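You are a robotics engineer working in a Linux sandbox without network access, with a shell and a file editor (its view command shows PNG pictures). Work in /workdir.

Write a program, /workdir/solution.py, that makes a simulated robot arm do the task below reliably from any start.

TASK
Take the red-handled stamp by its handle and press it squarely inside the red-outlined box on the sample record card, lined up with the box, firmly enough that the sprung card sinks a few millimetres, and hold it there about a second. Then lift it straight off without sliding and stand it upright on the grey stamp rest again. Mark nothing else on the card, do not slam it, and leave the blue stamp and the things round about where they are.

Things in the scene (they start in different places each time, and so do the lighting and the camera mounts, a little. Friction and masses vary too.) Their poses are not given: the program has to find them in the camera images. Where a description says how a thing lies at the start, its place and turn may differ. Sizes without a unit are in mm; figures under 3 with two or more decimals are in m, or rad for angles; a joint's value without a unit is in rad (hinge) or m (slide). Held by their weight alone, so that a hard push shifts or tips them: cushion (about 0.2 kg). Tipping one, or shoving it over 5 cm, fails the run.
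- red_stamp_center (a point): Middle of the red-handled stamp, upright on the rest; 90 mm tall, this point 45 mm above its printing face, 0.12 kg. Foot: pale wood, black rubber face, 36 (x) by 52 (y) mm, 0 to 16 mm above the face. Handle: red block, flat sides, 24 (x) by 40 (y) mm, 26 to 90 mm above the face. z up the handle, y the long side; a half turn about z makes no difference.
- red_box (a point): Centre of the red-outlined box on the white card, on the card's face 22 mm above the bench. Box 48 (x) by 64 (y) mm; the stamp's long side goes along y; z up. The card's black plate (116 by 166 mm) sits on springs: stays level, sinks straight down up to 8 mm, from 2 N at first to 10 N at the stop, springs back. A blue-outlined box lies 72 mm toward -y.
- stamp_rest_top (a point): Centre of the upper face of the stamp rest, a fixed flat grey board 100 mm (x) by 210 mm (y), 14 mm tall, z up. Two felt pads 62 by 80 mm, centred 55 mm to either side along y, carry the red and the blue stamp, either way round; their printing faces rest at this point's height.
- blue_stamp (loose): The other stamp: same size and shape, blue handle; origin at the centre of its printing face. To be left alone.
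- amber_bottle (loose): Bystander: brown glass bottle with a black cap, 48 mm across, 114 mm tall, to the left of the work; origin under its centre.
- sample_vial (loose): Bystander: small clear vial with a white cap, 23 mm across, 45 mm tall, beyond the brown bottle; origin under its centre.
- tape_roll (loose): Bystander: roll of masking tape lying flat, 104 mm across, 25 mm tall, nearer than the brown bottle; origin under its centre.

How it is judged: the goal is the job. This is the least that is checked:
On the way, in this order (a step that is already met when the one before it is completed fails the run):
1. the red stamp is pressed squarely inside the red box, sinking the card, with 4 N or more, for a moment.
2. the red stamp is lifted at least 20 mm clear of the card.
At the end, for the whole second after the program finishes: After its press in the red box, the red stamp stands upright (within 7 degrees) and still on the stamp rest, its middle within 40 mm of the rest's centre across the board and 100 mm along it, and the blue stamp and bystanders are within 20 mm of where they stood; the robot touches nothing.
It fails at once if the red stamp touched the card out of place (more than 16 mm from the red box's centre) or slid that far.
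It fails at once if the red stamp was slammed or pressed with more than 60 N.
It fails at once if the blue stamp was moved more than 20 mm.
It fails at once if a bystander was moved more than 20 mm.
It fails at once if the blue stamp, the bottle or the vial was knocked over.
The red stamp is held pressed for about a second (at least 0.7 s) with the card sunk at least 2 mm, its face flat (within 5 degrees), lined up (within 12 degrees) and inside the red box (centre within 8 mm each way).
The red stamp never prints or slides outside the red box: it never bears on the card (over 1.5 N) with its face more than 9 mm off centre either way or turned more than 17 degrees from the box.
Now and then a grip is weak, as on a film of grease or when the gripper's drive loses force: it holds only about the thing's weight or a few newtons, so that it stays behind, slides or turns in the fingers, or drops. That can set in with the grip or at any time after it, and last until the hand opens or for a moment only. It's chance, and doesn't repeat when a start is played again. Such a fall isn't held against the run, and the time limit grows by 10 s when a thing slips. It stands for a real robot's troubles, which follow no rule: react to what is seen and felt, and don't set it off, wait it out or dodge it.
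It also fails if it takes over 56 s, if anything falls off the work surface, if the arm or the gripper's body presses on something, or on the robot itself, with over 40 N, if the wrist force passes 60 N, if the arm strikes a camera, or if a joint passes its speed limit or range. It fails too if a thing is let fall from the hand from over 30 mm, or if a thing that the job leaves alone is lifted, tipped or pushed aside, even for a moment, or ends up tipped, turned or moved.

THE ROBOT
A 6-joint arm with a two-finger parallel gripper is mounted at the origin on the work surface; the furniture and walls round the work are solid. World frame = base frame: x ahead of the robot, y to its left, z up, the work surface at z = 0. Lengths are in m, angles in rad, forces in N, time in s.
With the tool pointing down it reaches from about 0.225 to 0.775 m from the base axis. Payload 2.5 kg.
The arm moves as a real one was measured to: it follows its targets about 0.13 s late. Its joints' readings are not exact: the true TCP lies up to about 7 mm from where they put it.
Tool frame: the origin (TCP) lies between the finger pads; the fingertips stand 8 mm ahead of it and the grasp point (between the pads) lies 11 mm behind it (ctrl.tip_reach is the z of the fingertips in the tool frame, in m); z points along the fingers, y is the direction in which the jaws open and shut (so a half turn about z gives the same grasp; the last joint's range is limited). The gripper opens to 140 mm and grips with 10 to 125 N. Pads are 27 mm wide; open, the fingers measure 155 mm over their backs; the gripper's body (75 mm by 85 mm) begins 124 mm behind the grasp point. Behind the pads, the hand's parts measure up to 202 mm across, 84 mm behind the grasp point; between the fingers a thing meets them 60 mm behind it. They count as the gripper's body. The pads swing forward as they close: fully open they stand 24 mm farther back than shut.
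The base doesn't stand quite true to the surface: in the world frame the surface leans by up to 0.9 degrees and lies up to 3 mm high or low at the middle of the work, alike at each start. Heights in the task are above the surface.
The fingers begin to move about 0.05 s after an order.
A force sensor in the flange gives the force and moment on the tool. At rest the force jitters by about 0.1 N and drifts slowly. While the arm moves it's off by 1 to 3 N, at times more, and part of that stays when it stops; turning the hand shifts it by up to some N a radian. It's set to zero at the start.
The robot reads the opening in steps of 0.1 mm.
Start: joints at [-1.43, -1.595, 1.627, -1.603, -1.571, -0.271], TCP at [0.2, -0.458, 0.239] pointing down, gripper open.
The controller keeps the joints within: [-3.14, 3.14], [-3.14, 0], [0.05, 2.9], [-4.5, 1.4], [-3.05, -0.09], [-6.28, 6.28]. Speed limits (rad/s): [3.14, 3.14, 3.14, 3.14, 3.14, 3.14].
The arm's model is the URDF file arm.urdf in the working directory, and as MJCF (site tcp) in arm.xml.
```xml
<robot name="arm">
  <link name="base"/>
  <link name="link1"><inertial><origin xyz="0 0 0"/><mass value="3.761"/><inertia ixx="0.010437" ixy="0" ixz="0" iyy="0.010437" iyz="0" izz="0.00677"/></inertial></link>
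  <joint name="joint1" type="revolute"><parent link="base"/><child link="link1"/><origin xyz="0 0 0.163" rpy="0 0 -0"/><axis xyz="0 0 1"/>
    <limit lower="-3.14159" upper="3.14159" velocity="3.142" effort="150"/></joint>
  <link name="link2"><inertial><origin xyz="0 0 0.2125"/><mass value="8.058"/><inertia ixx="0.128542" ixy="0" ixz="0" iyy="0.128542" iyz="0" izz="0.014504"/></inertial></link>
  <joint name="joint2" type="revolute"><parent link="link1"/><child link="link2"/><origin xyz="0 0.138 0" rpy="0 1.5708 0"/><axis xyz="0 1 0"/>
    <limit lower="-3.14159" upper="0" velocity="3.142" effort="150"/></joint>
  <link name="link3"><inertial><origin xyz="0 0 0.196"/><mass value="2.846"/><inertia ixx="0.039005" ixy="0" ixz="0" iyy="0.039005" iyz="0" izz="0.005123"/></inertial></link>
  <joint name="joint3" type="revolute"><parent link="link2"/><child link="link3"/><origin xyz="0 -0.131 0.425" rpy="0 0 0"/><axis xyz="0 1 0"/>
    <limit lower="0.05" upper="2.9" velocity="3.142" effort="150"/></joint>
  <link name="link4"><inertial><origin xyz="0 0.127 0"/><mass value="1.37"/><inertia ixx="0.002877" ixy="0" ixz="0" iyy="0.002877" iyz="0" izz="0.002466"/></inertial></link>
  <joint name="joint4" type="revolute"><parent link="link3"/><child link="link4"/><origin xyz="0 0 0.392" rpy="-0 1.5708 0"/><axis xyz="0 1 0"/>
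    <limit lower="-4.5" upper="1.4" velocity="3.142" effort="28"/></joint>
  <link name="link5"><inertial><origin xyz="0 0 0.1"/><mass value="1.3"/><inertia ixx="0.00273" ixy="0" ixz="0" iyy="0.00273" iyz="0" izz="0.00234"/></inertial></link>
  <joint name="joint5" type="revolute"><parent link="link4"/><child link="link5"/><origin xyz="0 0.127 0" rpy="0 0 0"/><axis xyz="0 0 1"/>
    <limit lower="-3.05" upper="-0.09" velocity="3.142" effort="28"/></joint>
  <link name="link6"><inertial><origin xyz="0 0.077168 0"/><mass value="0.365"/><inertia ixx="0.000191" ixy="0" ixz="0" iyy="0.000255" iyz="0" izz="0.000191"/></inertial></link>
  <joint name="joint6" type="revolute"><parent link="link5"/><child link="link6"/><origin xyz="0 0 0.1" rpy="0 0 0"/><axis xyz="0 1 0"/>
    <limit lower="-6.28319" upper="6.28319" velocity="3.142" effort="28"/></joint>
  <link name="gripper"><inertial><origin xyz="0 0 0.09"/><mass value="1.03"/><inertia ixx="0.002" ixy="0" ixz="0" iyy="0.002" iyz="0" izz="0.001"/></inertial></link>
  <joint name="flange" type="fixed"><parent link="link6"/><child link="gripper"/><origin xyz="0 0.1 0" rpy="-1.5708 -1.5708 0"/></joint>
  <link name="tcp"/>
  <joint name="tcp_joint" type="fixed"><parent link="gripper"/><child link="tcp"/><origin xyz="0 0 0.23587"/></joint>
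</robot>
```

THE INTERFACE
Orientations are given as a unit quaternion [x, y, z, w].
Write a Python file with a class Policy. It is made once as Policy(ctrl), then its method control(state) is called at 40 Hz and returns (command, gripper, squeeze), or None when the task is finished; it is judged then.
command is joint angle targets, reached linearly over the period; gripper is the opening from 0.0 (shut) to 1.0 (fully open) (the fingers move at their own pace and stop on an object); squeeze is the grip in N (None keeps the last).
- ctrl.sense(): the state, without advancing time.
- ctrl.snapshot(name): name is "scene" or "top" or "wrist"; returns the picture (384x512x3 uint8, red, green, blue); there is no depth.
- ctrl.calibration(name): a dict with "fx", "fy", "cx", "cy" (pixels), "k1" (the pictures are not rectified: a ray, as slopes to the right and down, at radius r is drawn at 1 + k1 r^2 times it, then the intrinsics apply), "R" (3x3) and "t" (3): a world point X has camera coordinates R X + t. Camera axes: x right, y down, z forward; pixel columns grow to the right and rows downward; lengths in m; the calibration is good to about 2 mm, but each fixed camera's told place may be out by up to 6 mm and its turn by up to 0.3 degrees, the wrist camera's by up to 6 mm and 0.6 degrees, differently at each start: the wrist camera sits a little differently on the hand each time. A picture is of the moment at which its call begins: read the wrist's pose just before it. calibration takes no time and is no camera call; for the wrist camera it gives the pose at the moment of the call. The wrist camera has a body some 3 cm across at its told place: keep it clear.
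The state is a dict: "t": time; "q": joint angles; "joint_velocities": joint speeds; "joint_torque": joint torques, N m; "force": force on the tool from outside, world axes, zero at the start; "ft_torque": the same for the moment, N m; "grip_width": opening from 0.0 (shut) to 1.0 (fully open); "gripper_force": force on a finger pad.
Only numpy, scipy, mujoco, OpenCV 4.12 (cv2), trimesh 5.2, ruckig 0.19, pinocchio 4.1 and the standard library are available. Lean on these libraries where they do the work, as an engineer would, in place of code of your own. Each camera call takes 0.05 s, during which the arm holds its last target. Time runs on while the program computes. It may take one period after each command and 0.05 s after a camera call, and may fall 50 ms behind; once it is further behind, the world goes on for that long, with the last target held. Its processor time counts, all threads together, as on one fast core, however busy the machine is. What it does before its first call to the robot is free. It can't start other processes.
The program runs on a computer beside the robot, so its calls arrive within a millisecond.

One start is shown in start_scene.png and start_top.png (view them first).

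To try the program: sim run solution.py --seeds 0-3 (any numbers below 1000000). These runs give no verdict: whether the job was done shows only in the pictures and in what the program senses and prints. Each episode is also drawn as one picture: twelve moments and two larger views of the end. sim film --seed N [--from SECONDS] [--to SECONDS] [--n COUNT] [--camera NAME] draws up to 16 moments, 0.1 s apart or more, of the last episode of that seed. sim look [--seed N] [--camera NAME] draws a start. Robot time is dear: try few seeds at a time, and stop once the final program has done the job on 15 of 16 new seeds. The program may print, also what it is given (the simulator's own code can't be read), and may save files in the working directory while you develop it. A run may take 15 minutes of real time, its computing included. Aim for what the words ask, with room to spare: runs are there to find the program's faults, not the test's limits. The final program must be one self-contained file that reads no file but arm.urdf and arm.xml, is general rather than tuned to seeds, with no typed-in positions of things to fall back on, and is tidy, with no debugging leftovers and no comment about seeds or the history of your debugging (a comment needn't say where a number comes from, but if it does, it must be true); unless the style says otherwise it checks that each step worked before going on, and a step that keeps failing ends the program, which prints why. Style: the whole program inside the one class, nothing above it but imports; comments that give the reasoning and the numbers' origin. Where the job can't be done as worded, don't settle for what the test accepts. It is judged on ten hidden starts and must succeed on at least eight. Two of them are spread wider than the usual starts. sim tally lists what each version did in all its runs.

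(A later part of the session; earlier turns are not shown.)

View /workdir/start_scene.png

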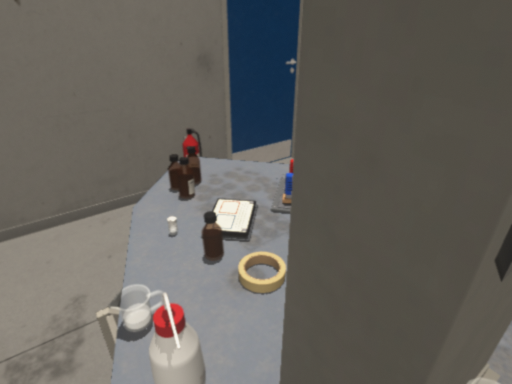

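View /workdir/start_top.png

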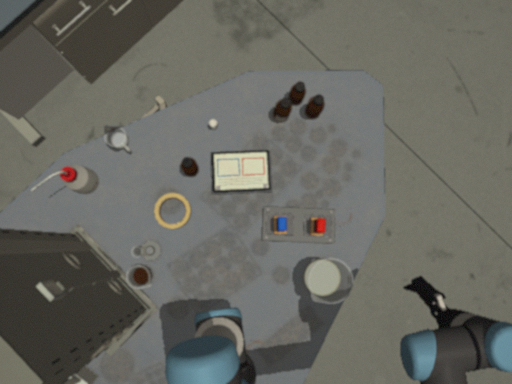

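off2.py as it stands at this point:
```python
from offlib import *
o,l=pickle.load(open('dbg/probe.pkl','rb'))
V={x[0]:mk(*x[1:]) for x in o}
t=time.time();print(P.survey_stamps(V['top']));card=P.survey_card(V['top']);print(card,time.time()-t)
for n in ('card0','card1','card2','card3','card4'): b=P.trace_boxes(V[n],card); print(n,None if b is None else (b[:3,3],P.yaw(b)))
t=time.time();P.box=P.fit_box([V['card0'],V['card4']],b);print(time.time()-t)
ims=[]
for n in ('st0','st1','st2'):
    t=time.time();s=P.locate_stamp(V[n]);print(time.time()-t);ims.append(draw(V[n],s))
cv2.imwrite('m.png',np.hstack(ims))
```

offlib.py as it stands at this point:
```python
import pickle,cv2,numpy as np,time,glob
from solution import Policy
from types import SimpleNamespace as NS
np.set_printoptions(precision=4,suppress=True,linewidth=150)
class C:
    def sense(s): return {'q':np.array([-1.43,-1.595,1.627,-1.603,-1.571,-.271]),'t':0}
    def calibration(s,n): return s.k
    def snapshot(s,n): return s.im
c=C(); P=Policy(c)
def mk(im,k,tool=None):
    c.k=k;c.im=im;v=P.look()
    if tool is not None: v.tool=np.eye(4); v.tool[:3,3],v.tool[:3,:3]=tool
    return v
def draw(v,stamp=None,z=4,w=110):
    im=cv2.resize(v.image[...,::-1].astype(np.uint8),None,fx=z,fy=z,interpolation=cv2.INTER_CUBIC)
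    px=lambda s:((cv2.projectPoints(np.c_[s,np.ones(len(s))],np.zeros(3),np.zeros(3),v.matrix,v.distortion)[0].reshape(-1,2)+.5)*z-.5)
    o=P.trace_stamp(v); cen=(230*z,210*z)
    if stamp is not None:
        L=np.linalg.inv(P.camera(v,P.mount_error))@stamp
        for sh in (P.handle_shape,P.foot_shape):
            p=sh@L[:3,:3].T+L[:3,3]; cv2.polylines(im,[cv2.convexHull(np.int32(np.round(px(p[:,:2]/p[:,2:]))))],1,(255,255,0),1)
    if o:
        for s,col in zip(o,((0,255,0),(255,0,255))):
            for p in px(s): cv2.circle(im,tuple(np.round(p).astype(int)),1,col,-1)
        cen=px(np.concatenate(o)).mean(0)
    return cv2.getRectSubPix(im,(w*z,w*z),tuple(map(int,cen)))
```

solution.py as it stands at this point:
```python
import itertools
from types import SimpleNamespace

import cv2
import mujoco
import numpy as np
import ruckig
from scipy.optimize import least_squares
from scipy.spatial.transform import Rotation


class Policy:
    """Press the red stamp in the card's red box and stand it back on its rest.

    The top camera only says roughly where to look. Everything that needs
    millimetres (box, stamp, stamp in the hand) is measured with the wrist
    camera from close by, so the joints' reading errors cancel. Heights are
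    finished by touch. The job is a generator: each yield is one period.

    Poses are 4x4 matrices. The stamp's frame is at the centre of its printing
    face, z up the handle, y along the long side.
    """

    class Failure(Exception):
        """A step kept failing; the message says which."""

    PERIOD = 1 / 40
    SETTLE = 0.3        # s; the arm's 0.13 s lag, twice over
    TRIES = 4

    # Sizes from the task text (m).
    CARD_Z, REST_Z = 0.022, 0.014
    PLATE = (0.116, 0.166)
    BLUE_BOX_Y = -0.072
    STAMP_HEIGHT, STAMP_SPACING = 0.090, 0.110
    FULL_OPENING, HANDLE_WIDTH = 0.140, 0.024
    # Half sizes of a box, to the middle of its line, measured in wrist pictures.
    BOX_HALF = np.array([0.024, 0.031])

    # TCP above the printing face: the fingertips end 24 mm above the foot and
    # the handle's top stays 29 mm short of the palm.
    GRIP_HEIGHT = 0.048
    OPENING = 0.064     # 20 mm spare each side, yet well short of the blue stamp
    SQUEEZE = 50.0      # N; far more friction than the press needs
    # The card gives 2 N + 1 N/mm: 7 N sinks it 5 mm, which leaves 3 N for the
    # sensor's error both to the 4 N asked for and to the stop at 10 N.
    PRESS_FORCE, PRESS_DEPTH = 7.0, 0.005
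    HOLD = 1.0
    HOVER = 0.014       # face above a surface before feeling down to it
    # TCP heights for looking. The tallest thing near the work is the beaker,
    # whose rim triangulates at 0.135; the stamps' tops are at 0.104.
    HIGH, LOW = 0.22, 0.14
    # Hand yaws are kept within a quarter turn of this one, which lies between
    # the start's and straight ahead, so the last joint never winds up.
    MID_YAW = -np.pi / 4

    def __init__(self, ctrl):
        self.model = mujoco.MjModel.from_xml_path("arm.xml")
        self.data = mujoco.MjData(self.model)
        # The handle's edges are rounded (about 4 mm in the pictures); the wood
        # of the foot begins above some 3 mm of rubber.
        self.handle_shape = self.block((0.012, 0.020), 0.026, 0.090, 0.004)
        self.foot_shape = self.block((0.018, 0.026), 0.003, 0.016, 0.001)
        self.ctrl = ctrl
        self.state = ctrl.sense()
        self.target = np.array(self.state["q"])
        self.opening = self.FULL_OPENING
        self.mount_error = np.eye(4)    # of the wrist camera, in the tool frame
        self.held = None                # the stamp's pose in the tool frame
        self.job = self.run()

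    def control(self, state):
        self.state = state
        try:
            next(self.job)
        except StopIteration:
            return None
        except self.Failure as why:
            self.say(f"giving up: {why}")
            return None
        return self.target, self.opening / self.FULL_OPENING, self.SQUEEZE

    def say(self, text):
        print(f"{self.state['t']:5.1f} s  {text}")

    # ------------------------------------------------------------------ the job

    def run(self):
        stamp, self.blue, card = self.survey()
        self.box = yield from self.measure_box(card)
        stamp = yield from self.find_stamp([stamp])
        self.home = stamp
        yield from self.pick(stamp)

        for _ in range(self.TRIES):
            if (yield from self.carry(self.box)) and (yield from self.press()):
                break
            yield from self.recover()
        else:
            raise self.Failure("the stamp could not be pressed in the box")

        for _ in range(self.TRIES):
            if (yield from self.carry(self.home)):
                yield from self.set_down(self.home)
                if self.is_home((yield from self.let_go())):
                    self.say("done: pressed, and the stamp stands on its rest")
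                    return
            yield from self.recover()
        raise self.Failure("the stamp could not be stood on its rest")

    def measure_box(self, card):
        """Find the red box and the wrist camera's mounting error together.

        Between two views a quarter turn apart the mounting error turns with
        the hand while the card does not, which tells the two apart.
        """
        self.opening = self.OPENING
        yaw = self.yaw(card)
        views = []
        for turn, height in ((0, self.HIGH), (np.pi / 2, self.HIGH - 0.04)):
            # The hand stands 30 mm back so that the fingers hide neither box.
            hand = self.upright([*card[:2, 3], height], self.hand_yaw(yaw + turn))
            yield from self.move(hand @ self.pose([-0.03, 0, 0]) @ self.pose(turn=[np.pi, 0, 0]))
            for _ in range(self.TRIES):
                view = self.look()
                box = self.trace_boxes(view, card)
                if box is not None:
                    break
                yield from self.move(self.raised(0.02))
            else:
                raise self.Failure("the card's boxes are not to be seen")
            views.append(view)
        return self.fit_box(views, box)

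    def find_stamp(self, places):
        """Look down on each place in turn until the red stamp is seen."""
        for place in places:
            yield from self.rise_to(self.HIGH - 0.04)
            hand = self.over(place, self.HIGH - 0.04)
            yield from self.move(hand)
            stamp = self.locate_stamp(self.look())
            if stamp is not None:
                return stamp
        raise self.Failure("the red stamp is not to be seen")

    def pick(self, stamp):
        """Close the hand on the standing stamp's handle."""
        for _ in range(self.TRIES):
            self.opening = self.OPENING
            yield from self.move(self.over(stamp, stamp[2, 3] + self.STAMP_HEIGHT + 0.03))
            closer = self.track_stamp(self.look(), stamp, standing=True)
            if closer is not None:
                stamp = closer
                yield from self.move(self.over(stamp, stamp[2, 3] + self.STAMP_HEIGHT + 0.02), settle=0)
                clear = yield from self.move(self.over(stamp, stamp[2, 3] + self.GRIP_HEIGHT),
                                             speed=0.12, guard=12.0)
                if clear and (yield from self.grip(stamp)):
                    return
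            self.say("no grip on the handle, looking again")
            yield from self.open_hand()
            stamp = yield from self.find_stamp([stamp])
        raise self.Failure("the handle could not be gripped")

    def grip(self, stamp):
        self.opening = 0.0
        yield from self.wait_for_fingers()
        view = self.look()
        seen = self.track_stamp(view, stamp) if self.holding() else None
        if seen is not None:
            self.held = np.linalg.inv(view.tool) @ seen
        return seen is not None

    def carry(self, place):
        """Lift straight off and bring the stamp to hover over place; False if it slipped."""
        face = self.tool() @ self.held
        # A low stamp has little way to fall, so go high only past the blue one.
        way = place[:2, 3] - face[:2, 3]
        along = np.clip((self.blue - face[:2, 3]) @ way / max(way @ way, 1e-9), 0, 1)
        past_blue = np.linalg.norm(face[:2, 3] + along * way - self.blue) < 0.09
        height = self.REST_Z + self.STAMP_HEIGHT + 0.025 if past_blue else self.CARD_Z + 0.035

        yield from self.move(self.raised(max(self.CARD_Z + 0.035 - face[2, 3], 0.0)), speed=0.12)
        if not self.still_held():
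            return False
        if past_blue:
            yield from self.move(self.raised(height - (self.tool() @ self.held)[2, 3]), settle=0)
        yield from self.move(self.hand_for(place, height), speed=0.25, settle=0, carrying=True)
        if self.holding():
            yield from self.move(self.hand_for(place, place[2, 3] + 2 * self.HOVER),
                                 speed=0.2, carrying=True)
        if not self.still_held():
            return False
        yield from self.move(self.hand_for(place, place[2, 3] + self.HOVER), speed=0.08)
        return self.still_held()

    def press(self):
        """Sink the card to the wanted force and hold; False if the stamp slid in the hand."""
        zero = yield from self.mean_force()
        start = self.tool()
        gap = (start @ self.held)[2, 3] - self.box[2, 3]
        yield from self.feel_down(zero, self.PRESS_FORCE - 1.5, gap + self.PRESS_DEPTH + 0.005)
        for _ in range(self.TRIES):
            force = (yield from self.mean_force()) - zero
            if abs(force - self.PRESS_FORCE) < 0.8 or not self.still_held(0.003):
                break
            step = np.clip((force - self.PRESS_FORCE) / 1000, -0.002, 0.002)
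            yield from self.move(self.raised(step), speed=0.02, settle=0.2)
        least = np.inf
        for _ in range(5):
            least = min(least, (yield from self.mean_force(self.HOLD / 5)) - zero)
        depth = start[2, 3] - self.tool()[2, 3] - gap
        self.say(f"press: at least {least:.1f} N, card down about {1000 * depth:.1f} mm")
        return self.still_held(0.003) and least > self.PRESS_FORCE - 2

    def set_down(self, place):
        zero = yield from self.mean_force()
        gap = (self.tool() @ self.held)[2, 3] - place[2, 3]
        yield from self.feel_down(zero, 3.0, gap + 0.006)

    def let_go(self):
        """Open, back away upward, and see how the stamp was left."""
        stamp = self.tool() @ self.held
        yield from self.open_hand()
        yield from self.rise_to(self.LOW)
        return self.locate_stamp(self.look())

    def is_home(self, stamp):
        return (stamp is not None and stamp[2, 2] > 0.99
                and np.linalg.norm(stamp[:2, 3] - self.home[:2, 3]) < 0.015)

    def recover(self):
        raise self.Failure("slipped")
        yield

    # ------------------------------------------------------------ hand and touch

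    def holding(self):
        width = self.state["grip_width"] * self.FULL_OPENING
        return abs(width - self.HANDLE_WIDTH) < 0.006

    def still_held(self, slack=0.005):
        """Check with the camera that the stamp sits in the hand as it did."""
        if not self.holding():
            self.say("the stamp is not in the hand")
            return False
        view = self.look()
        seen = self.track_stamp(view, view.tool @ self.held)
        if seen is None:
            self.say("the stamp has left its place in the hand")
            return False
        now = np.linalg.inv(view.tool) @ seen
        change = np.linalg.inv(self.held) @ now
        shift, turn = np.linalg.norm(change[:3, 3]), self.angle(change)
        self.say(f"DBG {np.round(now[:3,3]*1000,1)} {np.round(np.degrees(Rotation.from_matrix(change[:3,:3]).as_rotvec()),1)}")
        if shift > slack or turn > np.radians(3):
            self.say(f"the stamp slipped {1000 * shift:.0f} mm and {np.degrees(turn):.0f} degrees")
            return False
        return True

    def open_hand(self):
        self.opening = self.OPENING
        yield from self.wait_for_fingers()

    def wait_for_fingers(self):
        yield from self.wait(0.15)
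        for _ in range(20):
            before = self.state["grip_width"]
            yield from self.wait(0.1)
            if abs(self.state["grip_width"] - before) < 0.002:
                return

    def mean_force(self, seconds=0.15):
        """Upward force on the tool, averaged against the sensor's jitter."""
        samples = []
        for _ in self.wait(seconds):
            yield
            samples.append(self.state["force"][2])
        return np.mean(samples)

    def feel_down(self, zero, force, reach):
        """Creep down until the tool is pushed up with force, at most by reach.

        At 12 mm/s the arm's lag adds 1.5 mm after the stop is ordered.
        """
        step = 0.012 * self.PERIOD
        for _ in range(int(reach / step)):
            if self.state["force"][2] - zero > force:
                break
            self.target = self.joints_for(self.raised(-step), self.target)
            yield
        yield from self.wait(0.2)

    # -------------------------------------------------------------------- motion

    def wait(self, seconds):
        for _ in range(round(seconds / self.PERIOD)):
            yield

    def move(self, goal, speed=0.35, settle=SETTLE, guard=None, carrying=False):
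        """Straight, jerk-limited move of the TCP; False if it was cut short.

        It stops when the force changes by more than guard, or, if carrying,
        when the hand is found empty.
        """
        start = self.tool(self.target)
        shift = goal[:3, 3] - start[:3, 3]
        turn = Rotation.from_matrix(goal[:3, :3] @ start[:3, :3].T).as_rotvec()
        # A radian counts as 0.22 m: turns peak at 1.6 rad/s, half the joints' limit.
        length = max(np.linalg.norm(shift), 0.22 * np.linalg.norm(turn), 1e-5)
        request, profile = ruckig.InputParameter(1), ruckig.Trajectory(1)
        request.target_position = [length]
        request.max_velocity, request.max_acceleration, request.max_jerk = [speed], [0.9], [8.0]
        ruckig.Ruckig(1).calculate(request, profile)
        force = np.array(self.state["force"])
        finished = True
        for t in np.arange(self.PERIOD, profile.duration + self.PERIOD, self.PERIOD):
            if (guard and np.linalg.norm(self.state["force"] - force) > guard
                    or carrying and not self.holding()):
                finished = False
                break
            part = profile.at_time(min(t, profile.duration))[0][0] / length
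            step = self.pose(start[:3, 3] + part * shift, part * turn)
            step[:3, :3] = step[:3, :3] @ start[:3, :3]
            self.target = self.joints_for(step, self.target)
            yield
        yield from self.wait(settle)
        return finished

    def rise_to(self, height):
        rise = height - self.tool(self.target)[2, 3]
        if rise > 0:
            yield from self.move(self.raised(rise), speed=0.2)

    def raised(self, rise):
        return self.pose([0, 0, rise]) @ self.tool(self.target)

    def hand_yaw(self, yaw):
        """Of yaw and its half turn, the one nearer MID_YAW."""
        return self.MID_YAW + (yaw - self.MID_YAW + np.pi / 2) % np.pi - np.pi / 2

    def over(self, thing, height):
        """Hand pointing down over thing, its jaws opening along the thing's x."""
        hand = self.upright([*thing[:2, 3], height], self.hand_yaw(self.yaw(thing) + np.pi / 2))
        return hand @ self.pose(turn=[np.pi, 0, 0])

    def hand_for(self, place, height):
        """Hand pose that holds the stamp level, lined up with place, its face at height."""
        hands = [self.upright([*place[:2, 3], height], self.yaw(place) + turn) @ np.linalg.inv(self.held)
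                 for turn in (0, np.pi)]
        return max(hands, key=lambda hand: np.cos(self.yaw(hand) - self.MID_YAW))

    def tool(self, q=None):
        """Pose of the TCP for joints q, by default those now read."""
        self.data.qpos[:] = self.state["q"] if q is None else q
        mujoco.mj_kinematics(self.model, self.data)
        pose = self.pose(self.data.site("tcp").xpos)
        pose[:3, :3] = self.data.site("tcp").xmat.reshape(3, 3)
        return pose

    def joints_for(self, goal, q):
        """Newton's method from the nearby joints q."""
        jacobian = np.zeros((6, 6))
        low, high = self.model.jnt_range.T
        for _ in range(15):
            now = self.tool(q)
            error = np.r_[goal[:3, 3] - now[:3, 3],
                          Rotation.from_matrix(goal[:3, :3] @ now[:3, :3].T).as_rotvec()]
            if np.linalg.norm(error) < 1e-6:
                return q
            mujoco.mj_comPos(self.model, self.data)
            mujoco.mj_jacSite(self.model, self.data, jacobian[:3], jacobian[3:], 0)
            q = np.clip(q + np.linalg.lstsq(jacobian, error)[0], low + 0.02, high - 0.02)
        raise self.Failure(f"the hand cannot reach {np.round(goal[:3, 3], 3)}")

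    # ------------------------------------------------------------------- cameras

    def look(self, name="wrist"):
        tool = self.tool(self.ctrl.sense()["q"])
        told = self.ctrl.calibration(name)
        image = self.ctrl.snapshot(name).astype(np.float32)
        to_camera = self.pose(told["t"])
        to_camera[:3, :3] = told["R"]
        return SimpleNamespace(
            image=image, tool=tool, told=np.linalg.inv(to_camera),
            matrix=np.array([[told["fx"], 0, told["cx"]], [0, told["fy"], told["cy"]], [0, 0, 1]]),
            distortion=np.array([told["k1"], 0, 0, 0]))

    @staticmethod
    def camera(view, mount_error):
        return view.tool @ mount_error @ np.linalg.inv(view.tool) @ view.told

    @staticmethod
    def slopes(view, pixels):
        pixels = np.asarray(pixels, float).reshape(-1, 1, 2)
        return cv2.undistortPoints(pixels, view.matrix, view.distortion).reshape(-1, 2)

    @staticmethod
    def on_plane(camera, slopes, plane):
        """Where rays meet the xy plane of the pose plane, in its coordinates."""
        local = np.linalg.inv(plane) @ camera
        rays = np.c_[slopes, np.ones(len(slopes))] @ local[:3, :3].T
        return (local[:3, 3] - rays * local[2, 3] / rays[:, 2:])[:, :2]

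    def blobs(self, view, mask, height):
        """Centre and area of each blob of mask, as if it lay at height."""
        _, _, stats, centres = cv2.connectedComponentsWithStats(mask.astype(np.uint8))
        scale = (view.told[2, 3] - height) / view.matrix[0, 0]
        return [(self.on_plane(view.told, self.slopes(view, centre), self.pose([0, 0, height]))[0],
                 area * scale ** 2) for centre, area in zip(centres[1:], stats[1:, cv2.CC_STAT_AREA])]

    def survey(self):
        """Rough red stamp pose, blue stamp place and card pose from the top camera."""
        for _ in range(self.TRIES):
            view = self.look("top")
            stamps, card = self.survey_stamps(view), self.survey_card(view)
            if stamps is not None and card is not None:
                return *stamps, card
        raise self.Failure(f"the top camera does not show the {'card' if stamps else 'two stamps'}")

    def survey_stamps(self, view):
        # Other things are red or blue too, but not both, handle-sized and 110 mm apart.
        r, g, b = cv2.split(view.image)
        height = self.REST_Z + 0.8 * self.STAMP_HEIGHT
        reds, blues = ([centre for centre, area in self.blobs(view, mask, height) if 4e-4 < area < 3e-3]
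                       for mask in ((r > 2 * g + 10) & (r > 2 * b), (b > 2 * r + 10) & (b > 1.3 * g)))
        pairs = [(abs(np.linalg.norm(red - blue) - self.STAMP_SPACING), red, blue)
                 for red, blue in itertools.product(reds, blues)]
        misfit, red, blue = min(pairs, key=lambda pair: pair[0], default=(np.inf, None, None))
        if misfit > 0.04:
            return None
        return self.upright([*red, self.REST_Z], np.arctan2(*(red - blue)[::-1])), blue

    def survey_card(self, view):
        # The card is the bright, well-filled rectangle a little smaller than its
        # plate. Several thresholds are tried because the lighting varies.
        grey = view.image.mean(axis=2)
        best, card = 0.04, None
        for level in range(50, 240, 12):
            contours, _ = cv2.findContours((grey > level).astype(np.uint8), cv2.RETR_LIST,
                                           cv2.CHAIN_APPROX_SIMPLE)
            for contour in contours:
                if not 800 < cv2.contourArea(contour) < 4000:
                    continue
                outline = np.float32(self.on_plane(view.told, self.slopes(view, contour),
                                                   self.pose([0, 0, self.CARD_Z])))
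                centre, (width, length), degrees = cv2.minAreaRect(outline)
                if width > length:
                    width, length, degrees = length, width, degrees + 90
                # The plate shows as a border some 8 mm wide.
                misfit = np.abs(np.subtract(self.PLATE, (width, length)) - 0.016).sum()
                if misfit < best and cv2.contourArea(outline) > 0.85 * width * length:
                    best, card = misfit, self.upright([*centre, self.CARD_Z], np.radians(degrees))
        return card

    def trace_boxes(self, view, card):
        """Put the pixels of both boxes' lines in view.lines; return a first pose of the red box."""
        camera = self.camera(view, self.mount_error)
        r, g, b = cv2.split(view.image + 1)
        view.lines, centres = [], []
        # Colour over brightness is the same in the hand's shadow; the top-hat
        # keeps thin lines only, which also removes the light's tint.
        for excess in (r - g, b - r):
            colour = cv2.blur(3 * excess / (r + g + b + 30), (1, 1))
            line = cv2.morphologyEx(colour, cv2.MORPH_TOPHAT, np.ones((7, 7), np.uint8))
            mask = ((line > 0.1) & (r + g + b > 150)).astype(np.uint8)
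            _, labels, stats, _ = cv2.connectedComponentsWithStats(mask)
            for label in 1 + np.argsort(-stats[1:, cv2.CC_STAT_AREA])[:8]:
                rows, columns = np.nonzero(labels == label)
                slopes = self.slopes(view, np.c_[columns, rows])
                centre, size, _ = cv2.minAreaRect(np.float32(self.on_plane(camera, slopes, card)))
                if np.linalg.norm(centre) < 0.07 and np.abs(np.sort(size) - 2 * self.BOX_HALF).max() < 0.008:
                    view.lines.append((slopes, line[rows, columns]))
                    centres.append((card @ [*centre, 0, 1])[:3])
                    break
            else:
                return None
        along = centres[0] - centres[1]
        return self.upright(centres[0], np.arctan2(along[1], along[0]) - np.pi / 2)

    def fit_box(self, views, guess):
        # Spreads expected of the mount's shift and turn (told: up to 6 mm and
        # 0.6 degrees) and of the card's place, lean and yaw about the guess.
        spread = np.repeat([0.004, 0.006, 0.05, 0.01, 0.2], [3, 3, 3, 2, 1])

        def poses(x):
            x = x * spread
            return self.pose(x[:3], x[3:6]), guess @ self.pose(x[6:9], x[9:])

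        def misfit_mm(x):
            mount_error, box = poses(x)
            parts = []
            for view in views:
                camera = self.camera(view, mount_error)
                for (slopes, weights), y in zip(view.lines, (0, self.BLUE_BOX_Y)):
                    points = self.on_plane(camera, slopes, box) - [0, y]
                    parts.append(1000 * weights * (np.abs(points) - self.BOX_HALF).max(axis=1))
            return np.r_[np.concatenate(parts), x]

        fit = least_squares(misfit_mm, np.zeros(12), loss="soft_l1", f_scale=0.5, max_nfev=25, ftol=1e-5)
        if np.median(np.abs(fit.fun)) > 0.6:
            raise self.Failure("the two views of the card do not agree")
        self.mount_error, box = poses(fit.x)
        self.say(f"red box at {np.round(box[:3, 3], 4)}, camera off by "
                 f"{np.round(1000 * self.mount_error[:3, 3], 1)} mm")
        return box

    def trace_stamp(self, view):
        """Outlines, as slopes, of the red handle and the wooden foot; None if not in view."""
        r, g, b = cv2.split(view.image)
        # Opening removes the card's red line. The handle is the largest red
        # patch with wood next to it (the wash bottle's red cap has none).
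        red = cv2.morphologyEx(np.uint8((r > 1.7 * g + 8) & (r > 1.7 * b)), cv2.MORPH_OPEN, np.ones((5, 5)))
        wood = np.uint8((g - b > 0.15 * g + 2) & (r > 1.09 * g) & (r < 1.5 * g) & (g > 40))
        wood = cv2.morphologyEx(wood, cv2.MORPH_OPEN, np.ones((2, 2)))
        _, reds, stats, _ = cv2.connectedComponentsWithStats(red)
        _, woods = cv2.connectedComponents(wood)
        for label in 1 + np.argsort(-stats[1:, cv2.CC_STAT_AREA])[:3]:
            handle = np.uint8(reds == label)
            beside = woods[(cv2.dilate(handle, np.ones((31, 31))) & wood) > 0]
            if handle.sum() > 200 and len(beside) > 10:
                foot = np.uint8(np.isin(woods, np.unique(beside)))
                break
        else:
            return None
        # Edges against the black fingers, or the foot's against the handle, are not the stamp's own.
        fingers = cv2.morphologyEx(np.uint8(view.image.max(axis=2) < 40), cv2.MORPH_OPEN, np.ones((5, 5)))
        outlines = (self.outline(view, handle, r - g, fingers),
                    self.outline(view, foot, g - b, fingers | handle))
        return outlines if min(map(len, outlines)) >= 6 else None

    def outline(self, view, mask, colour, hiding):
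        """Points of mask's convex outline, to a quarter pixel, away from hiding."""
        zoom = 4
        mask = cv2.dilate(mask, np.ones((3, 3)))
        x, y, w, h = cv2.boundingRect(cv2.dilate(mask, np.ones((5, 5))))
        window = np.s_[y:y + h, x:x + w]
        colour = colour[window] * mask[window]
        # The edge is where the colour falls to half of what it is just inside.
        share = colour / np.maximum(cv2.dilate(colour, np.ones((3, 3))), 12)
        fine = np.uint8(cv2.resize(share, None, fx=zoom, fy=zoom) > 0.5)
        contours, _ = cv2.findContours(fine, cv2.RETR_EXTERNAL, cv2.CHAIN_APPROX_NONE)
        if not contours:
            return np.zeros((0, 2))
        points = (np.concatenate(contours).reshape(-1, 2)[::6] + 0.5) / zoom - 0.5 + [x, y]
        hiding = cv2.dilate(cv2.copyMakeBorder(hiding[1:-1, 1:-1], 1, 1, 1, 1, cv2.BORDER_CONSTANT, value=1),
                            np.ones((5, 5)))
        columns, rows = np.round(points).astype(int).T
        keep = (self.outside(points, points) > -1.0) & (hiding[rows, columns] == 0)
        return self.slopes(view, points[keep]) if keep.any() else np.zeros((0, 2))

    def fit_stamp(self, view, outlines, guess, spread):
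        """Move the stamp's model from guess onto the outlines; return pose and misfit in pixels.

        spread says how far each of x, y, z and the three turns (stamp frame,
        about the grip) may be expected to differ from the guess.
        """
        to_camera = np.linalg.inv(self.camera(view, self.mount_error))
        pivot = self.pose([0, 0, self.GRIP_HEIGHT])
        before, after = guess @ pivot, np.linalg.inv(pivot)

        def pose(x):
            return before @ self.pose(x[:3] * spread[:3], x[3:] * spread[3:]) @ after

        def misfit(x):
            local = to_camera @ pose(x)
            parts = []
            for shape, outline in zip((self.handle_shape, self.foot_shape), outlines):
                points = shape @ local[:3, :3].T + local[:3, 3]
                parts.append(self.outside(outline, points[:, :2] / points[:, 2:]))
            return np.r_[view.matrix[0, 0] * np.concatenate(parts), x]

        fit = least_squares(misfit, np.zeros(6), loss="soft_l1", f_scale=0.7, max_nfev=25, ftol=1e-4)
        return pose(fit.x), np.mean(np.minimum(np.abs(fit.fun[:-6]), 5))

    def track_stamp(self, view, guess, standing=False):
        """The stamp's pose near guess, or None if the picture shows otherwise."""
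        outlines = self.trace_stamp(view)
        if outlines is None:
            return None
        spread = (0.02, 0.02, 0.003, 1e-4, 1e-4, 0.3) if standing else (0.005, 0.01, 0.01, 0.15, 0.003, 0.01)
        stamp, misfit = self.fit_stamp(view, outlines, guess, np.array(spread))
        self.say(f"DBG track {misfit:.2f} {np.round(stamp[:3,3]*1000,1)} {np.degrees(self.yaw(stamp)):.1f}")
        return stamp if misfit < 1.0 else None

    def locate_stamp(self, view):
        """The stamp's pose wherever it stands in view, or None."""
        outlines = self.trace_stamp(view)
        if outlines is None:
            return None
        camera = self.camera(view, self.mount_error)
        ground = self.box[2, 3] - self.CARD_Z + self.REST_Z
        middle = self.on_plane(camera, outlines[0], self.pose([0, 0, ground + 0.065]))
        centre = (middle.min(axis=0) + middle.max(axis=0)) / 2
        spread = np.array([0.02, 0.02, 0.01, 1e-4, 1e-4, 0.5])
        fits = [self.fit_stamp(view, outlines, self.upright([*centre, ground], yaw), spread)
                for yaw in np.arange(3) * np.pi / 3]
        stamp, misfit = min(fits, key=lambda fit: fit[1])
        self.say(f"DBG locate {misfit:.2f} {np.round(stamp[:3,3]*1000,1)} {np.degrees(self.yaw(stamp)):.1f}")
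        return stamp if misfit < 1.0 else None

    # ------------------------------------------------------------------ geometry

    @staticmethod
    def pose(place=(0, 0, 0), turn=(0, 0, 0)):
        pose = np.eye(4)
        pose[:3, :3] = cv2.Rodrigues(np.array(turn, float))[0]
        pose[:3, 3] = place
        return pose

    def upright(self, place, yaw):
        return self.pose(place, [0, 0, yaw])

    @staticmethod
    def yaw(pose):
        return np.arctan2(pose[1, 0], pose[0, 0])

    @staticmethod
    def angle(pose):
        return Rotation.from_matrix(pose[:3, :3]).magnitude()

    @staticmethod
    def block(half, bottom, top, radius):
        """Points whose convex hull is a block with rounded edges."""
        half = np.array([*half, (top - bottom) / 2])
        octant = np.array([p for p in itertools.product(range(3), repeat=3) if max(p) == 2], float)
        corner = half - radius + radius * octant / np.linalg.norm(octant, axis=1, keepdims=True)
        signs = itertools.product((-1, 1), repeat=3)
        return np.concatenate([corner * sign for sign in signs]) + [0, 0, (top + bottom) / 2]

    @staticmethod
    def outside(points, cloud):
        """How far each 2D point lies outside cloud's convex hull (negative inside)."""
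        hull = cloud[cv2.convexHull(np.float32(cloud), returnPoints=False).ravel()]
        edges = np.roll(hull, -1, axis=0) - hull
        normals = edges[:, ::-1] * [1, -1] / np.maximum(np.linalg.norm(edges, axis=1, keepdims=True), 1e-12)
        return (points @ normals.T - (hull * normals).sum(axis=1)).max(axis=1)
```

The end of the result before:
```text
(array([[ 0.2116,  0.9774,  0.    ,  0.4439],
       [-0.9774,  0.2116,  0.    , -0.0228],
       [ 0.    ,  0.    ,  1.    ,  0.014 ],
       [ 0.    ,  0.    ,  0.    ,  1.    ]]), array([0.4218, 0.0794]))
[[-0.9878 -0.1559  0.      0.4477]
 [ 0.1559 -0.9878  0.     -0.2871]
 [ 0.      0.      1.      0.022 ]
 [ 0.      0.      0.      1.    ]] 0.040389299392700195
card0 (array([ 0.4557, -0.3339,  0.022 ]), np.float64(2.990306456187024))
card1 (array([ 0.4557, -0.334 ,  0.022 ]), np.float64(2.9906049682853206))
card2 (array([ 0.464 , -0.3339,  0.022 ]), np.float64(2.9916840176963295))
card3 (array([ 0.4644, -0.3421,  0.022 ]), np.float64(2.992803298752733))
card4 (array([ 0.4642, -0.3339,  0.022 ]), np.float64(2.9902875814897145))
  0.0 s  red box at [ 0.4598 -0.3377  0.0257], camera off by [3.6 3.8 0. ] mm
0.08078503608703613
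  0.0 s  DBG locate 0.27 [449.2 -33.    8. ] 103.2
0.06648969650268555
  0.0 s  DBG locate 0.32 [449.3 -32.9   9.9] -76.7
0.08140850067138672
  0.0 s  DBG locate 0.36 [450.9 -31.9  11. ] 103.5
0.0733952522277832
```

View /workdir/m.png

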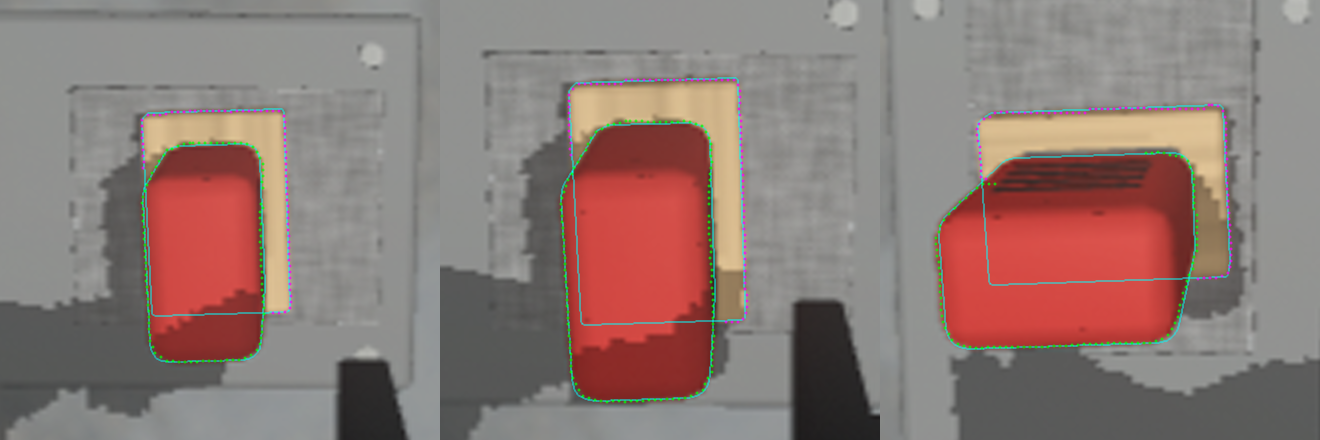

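```bash
cd /workdir; cat >> off2.py <<'E'
from scipy.optimize import least_squares
vs=[V[n] for n in ('st0','st1','st2')]; os_=[P.trace_stamp(v) for v in vs]
def r(x):
    S=P.upright(x[:3],x[3]); out=[]
    sh=(P.block((.012,.02),.026,.09,x[4]),P.block((.018,.026),.003,.016,x[5]))
    for v,o in zip(vs,os_):
        L=np.linalg.inv(P.camera(v,P.mount_error))@S
        for a,b,e in zip(sh,o,x[6:8]):
            p=a@L[:3,:3].T+L[:3,3]; out.append(386*P.outside(b,p[:,:2]/p[:,2:])+e*100)
    return np.concatenate(out)
f=least_squares(r,[.45,-.032,.012,1.8,.004,.001,0,0],loss='soft_l1',f_scale=.5,x_scale=.01,diff_step=None);print(f.x*1000,np.mean(abs(f.fun)))
E
python3 off2.py | tail -1
```

```text
[ 450.5739  -32.9455   15.6541 1804.8495    4.9202    2.6526    2.8331    1.9104] 0.3072749158903042
```

```bash
cd /workdir; python3 - <<'E'
s=open('solution.py').read()
s=s.replace("0.026, 0.090, 0.004)","0.026, 0.090, 0.005)").replace("0.003, 0.016, 0.001)","0.003, 0.016, 0.002)")
s=s.replace("""        # The handle's edges are rounded (about 4 mm in the pictures); the wood
        # of the foot begins above some 3 mm of rubber.""","""        # The edges' radii (5 and 2 mm) were fitted to wrist pictures; the wood of
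        # the foot is taken to begin above 3 mm of rubber.""")
s=s.replace("""            return np.r_[view.matrix[0, 0] * np.concatenate(parts), x]""","""            # Traced outlines lie a quarter pixel inside (found by triangulating the stamp).
            return np.r_[view.matrix[0, 0] * np.concatenate(parts) + 0.25, x]""")
s=s.replace("cv2.blur(3 * excess / (r + g + b + 30), (1, 1))","3 * excess / (r + g + b + 30)")
open('solution.py','w').write(s)
E
python3 off2.py | grep DBG
cat > mkdev.py <<'E'
import sys
s=open('solution.py').read()
s+='''

Base=Policy
class Policy(Base):
    def __init__(s,c):
        s.views=[];s.log=[];super().__init__(c)
    def look(s,name="wrist"):
        v=super().look(name); d=dict(vars(v)); d['image']=d['image'].astype(np.uint8); d['t']=s.state['t']; d['mount']=s.mount_error; d['held']=s.held; d['box']=getattr(s,'box',None); s.views.append(d); return v
    def control(s,st):
        s.log.append(np.r_[st['t'],s.tool(st['q'])[:3,3],s.tool(s.target)[2,3],st['force'],st['grip_width']*140,st['gripper_force'],st['ft_torque'],st['q']])
        r=super().control(st)
        r=s.inject(r,st) if r is not None else r
        if r is None:
            import pickle,time
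            n='dbg/run_%d.pkl'%(time.time()*100%1e7); print(n); pickle.dump((s.views,np.array(s.log)),open(n,'wb'))
        return r
    def inject(s,r,st): return r
'''
if len(sys.argv)>1: s+=open(sys.argv[1]).read()
open('dev.py','w').write(s)
E
python3 mkdev.py; sim run dev.py --seeds 1
```

```text
  0.0 s  DBG locate 0.28 [450.3 -33.   14.5] -76.6
  0.0 s  DBG locate 0.32 [450.3 -32.9  14.8] -76.5
  0.0 s  DBG locate 0.31 [450.5 -33.   16.1] 103.4
seed 1: ran (17.77 s)
  peaks (forces smoothed over 0.04 s; joint_speed as a share of its limit): {'wrist_N': 6.16, 'joint_speed': 0.53}
  printed:
      3.5 s  red box at [ 0.4599 -0.3378  0.026 ], camera off by [3.7 3.9 0. ] mm
      6.0 s  DBG locate 0.28 [450.6 -33.2  15. ] 103.4
      6.9 s  DBG track 0.29 [450.5 -33.2  15. ] 103.4
      8.7 s  DBG track 0.18 [450.6 -33.5  17.4] 103.6
      9.7 s  DBG track 0.18 [450.4 -33.4  57. ] 103.6
      9.7 s  DBG [-0.1  0.2 45.4] [ 0.1 -0.1  0. ]
     12.4 s  DBG track 0.54 [ 459.  -338.    56.4] -8.5
     12.4 s  DBG [ 0.4  1.  43.2] [0.5 0.  0.1]
     13.2 s  DBG track 0.58 [ 459.  -338.    42.6] -8.5
     13.2 s  DBG [ 0.4  1.  43. ] [0.5 0.  0.1]
     16.4 s  press: at least 6.7 N, card down about 6.4 mm
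     16.4 s  DBG track 0.38 [ 459.  -338.    22.7] -8.8
     16.4 s  DBG [ 0.2  1.1 42.7] [ 0.8  0.  -0.2]
     16.4 s  the stamp slipped 3 mm and 1 degrees
     16.4 s  giving up: slipped
    dbg/run_1949645.pkl
seed 1 drawn, picture: /workdir/pics/film_4_1.png
1 run
```

```bash
cd /workdir; cat > show.py <<'E'
from offlib import *
import sys
f=sys.argv[1] if len(sys.argv)>1 and sys.argv[1]!='-' else max(glob.glob('dbg/run_*'),key=lambda p:__import__('os').path.getmtime(p))
views,log=pickle.load(open(f,'rb'))
ims=[]
for d in views[3:]:
    v=NS(**d); v.image=v.image.astype(np.float32); P.mount_error=d['mount']; s=None
    if d['held'] is not None: s=P.track_stamp(v,v.tool@d['held'])
    im=draw(v,s,z=3,w=150); cv2.putText(im,'%.1f'%d['t'],(5,20),0,.6,(0,255,255),2); ims.append(im)
ims=ims[-16:]
while len(ims)%4: ims.append(ims[0]*0)
cv2.imwrite('m.png',np.vstack([np.hstack(ims[i:i+4]) for i in range(0,len(ims),4)]))
if len(sys.argv)>2:
    a,b,n=map(float,sys.argv[2:5])
    for r in log[(log[:,0]>a)&(log[:,0]<b)][::int(n)]: print('%.2f z %.1f tgt %.1f F %.1f %.1f %.2f w %.1f g %.1f'%(r[0],r[3]*1e3,r[4]*1e3,*r[5:10]),r[10:13])
E
python3 show.py - 7.5 16.5 4
```

View /workdir/m.png

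```text
  0.0 s  DBG track 0.18 [450.4 -33.4  57. ] 103.6
  0.0 s  DBG track 0.54 [ 459.  -338.    56.4] -8.5
  0.0 s  DBG track 0.58 [ 459.  -338.    42.6] -8.5
  0.0 s  DBG track 0.38 [ 459.  -338.    22.7] -8.8
7.53 z 122.3 tgt 112.7 F 0.5 4.5 1.33 w 64.0 g 0.0 [ 0.0343 -0.0357  0.0801]
7.62 z 114.3 tgt 100.7 F 1.3 4.6 0.32 w 64.0 g 0.0 [ 0.0299 -0.0229  0.0738]
7.72 z 103.2 tgt 88.7 F 1.8 4.4 0.95 w 64.0 g 0.0 [ 0.0405 -0.0334  0.0804]
7.83 z 91.4 tgt 76.7 F 0.4 5.7 1.37 w 64.0 g 0.0 [ 0.045  -0.0195  0.0812]
7.92 z 79.5 tgt 66.4 F 0.7 4.1 0.66 w 64.0 g 0.0 [ 0.0287 -0.0249  0.0803]
8.03 z 69.4 tgt 63.1 F 0.9 5.5 -0.41 w 64.0 g 0.0 [ 0.0276 -0.0213  0.0714]
8.12 z 64.6 tgt 63.0 F 1.8 4.8 0.13 w 64.0 g 0.0 [ 0.0298 -0.0485  0.0795]
8.22 z 63.3 tgt 63.0 F 1.3 5.0 0.47 w 64.0 g 0.0 [ 0.0426 -0.0342  0.0961]
8.32 z 63.0 tgt 63.0 F 1.3 5.1 0.65 w 64.0 g 0.0 [ 0.0326 -0.0285  0.0834]
8.43 z 63.0 tgt 63.0 F 1.0 4.7 0.49 w 64.0 g 0.0 [ 0.0375 -0.0331  0.0749]
8.53 z 63.0 tgt 63.0 F 1.2 5.0 0.38 w 41.7 g 0.0 [ 0.0342 -0.0369  0.0812]
8.62 z 63.1 tgt 63.0 F 2.1 5.2 2.14 w 23.2 g 49.0 [ 0.1353 -0.1929  0.0831]
8.72 z 63.1 tgt 63.0 F 1.4 5.4 2.30 w 23.2 g 48.9 [ 0.1048 -0.0932  0.0756]
8.88 z 63.1 tgt 64.3 F 1.5 5.0 0.69 w 23.2 g 48.8 [-0.0047 -0.2384  0.093 ]
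8.97 z 64.5 tgt 72.4 F 0.6 5.2 -2.59 w 23.2 g 48.7 [ 0.0381 -0.0159  0.0867]
9.07 z 71.1 tgt 84.2 F 1.1 4.1 -2.69 w 23.2 g 48.7 [ 0.0366 -0.0121  0.0729]
9.18 z 81.7 tgt 95.8 F 1.7 5.0 -1.89 w 23.2 g 48.7 [ 0.0391 -0.0114  0.0824]
9.28 z 92.7 tgt 102.0 F 0.8 5.5 -1.70 w 23.2 g 48.7 [0.0293 0.005  0.0877]
9.38 z 99.8 tgt 102.6 F 0.8 3.8 -0.98 w 23.2 g 48.7 [ 0.0267 -0.0041  0.0729]
9.47 z 101.9 tgt 102.6 F 1.5 4.4 -1.54 w 23.2 g 48.7 [ 0.0373 -0.007   0.0817]
9.57 z 102.4 tgt 102.6 F 1.5 4.8 -1.40 w 23.2 g 48.7 [ 0.0323 -0.0217  0.0793]
9.68 z 102.4 tgt 102.6 F 1.7 5.0 -1.55 w 23.2 g 48.7 [ 0.0316 -0.016   0.0742]
9.82 z 102.5 tgt 102.6 F 1.4 4.9 -1.44 w 23.2 g 48.7 [ 0.0531 -0.0239  0.0822]
9.93 z 102.5 tgt 102.6 F 0.9 5.5 -1.66 w 23.2 g 48.7 [ 0.1336 -0.0096  0.0871]
10.03 z 102.5 tgt 102.6 F 1.5 5.8 -1.18 w 23.2 g 48.7 [ 0.1822 -0.0204  0.0968]
10.12 z 102.5 tgt 102.6 F 1.9 5.3 -0.39 w 23.2 g 48.7 [ 0.1607 -0.0218  0.079 ]
10.22 z 102.5 tgt 102.6 F 1.5 4.6 -1.05 w 23.2 g 48.7 [ 0.0721 -0.0085  0.0809]
10.32 z 102.5 tgt 102.6 F 2.3 2.7 -0.36 w 23.2 g 48.7 [ 0.0397 -0.0192  0.0669]
10.43 z 102.5 tgt 102.6 F 1.5 3.8 -0.59 w 23.2 g 48.6 [ 0.0398 -0.0223  0.0784]
10.53 z 102.5 tgt 102.6 F 1.2 2.3 -1.53 w 23.2 g 48.6 [ 0.0358 -0.0118  0.0613]
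10.62 z 102.5 tgt 102.6 F 2.9 2.2 -2.98 w 23.2 g 48.6 [ 0.0384 -0.0152  0.0493]
10.72 z 102.5 tgt 102.6 F 1.5 2.2 -1.91 w 23.2 g 48.6 [ 0.0353 -0.0182  0.0511]
10.82 z 102.6 tgt 102.6 F 0.6 3.8 -0.82 w 23.2 g 48.6 [ 0.0384 -0.0155  0.0477]
10.93 z 102.6 tgt 102.6 F 1.4 1.4 -1.50 w 23.2 g 48.6 [ 0.0486 -0.0018  0.0228]
11.03 z 102.6 tgt 102.7 F -0.1 1.1 -1.17 w 23.2 g 48.6 [ 0.0492 -0.0084  0.0292]
11.12 z 102.6 tgt 102.7 F 1.1 1.0 -1.84 w 23.2 g 48.6 [ 0.0443 -0.0234  0.0173]
11.22 z 102.6 tgt 102.7 F 0.0 1.3 -1.20 w 23.2 g 48.6 [ 0.0313 -0.0033 -0.0005]
11.32 z 102.6 tgt 102.7 F -0.4 2.1 -1.30 w 23.2 g 48.6 [ 0.0377 -0.008   0.0007]
11.43 z 102.6 tgt 102.7 F -0.3 0.1 -2.49 w 23.2 g 48.6 [ 0.0358 -0.0102 -0.0068]
11.53 z 102.6 tgt 102.7 F -0.4 -1.0 -2.03 w 23.2 g 48.6 [ 0.0336 -0.0117 -0.0073]
11.62 z 102.6 tgt 102.7 F -1.1 -1.1 -1.57 w 23.2 g 48.6 [-0.0444 -0.025  -0.0078]
11.72 z 102.6 tgt 102.7 F -1.3 -1.5 -1.26 w 23.2 g 48.6 [-0.1007 -0.0262 -0.024 ]
11.82 z 102.6 tgt 102.7 F -1.5 -0.8 -0.86 w 23.2 g 48.6 [-0.0979 -0.0065 -0.0291]
11.93 z 102.5 tgt 102.2 F -1.2 -0.5 -1.16 w 23.2 g 48.6 [-0.0116 -0.0184 -0.0212]
12.03 z 101.9 tgt 99.9 F -1.0 -0.6 -1.02 w 23.2 g 48.6 [ 0.0143 -0.0044 -0.0144]
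12.12 z 100.3 tgt 99.7 F -1.1 -0.4 -1.45 w 23.2 g 48.6 [ 0.0377 -0.0126 -0.0158]
12.22 z 99.7 tgt 99.7 F -1.5 -0.2 -0.86 w 23.2 g 48.6 [ 0.033  -0.0075 -0.0204]
12.32 z 99.6 tgt 99.7 F -1.4 -0.2 -0.95 w 23.2 g 48.6 [ 0.0287 -0.0097 -0.0216]
12.47 z 99.6 tgt 99.7 F -1.6 -0.3 -0.75 w 23.2 g 48.6 [ 0.0306 -0.0014 -0.0221]
12.57 z 99.4 tgt 97.2 F -1.7 -0.0 -0.22 w 23.2 g 48.6 [ 0.027  -0.005  -0.0259]
12.68 z 97.2 tgt 90.3 F -1.5 0.4 0.78 w 23.2 g 48.6 [ 0.0121  0.0012 -0.0284]
12.78 z 91.6 tgt 85.9 F -2.0 -0.4 -0.97 w 23.2 g 48.7 [ 0.0335 -0.0079 -0.0248]
12.88 z 87.2 tgt 85.7 F -1.4 -0.1 -1.66 w 23.2 g 48.7 [ 0.0428  0.0014 -0.0222]
12.97 z 85.8 tgt 85.7 F -1.0 -0.4 -1.19 w 23.2 g 48.7 [ 0.0286 -0.0115 -0.0151]
13.07 z 85.6 tgt 85.7 F -1.5 -0.2 -0.76 w 23.2 g 48.6 [ 0.0303 -0.003  -0.022 ]
13.22 z 85.6 tgt 85.7 F -1.5 -0.6 -1.03 w 23.2 g 48.7 [ 0.0204 -0.0037 -0.0198]
13.32 z 85.6 tgt 85.7 F -1.3 -0.5 -0.94 w 23.2 g 48.7 [ 0.0253 -0.005  -0.0182]
13.43 z 85.5 tgt 84.8 F -1.2 -0.5 -0.92 w 23.2 g 48.7 [ 0.0341 -0.013  -0.0234]
13.53 z 84.8 tgt 83.6 F -1.2 -0.2 -0.97 w 23.2 g 48.7 [ 0.0295 -0.0075 -0.0156]
13.62 z 83.7 tgt 82.4 F -1.2 -0.3 -1.12 w 23.2 g 48.7 [ 0.0359 -0.0108 -0.0253]
13.72 z 82.5 tgt 81.2 F -1.6 0.1 -1.48 w 23.2 g 48.7 [ 0.0381 -0.0166 -0.0265]
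13.82 z 81.3 tgt 80.0 F -1.0 0.1 -1.91 w 23.2 g 48.7 [ 0.0464 -0.0136 -0.0168]
13.93 z 80.1 tgt 78.8 F -1.8 0.2 -1.84 w 23.2 g 48.7 [ 0.0451 -0.0217 -0.0323]
14.03 z 78.9 tgt 77.6 F -1.4 -0.4 -1.36 w 23.2 g 48.7 [ 0.0381 -0.0092 -0.0284]
14.12 z 77.7 tgt 76.4 F -1.5 0.1 -0.88 w 23.2 g 48.7 [ 0.0395 -0.0094 -0.027 ]
14.22 z 76.5 tgt 75.2 F -1.2 0.1 -0.64 w 23.2 g 48.7 [ 0.0331 -0.0059 -0.0201]
14.32 z 75.3 tgt 74.0 F -1.9 -0.1 -0.84 w 23.2 g 48.7 [ 0.0341 -0.0089 -0.0221]
14.43 z 74.1 tgt 72.8 F -1.6 -0.3 -1.39 w 23.2 g 48.7 [ 0.0319 -0.0131 -0.0311]
14.53 z 72.9 tgt 71.6 F -2.2 0.1 -1.37 w 23.2 g 48.7 [ 0.0348 -0.0079 -0.0211]
14.62 z 71.7 tgt 70.4 F -1.4 0.2 -1.22 w 23.2 g 48.7 [ 0.0438 -0.006  -0.0263]
14.72 z 70.5 tgt 69.2 F -1.5 -0.3 1.02 w 23.2 g 48.9 [-0.0194  0.0473 -0.0068]
14.82 z 69.5 tgt 68.0 F -2.1 -0.0 2.53 w 23.2 g 49.0 [ 0.2286  0.2955 -0.014 ]
14.93 z 68.4 tgt 66.8 F -3.1 0.5 3.56 w 23.2 g 49.2 [ 0.3131  0.4272 -0.0188]
15.03 z 67.3 tgt 65.6 F -2.8 -0.3 4.40 w 23.2 g 49.3 [0.3933 0.5454 0.0042]
15.12 z 66.1 tgt 65.0 F -3.6 -0.2 6.01 w 23.2 g 49.4 [ 0.4527  0.6644 -0.0173]
15.22 z 65.5 tgt 65.0 F -3.4 0.2 5.87 w 23.2 g 49.5 [ 0.4922  0.7021 -0.0142]
15.32 z 65.4 tgt 65.0 F -3.4 0.4 5.89 w 23.2 g 49.5 [ 0.5379  0.7379 -0.0096]
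15.43 z 65.3 tgt 65.0 F -3.3 0.3 6.02 w 23.2 g 49.5 [ 0.5393  0.7612 -0.001 ]
15.53 z 65.3 tgt 65.0 F -3.5 0.4 5.89 w 23.2 g 49.5 [ 0.5451  0.7571 -0.0087]
15.62 z 65.3 tgt 65.0 F -3.3 0.3 5.75 w 23.2 g 49.5 [ 0.5397  0.7456 -0.0098]
15.72 z 65.3 tgt 65.0 F -3.4 0.2 6.00 w 23.2 g 49.5 [0.5468 0.7521 0.0015]
15.82 z 65.3 tgt 65.0 F -3.5 0.6 5.82 w 23.2 g 49.5 [0.5416 0.7577 0.0048]
15.93 z 65.3 tgt 65.0 F -3.6 0.6 5.71 w 23.2 g 49.5 [ 0.5441  0.7555 -0.0042]
16.02 z 65.3 tgt 65.0 F -3.6 0.5 6.06 w 23.2 g 49.5 [ 0.5473  0.7527 -0.0104]
16.12 z 65.3 tgt 65.0 F -3.7 0.5 5.98 w 23.2 g 49.5 [ 0.5326  0.7475 -0.0047]
16.23 z 65.3 tgt 65.0 F -3.8 0.4 6.07 w 23.2 g 49.5 [ 0.5493  0.7531 -0.0016]
16.32 z 65.3 tgt 65.0 F -3.4 0.3 6.04 w 23.2 g 49.5 [ 0.5484  0.7553 -0.0066]
16.43 z 65.3 tgt 65.0 F -3.5 0.2 5.80 w 23.2 g 49.5 [ 0.5512  0.7612 -0.0037]
```

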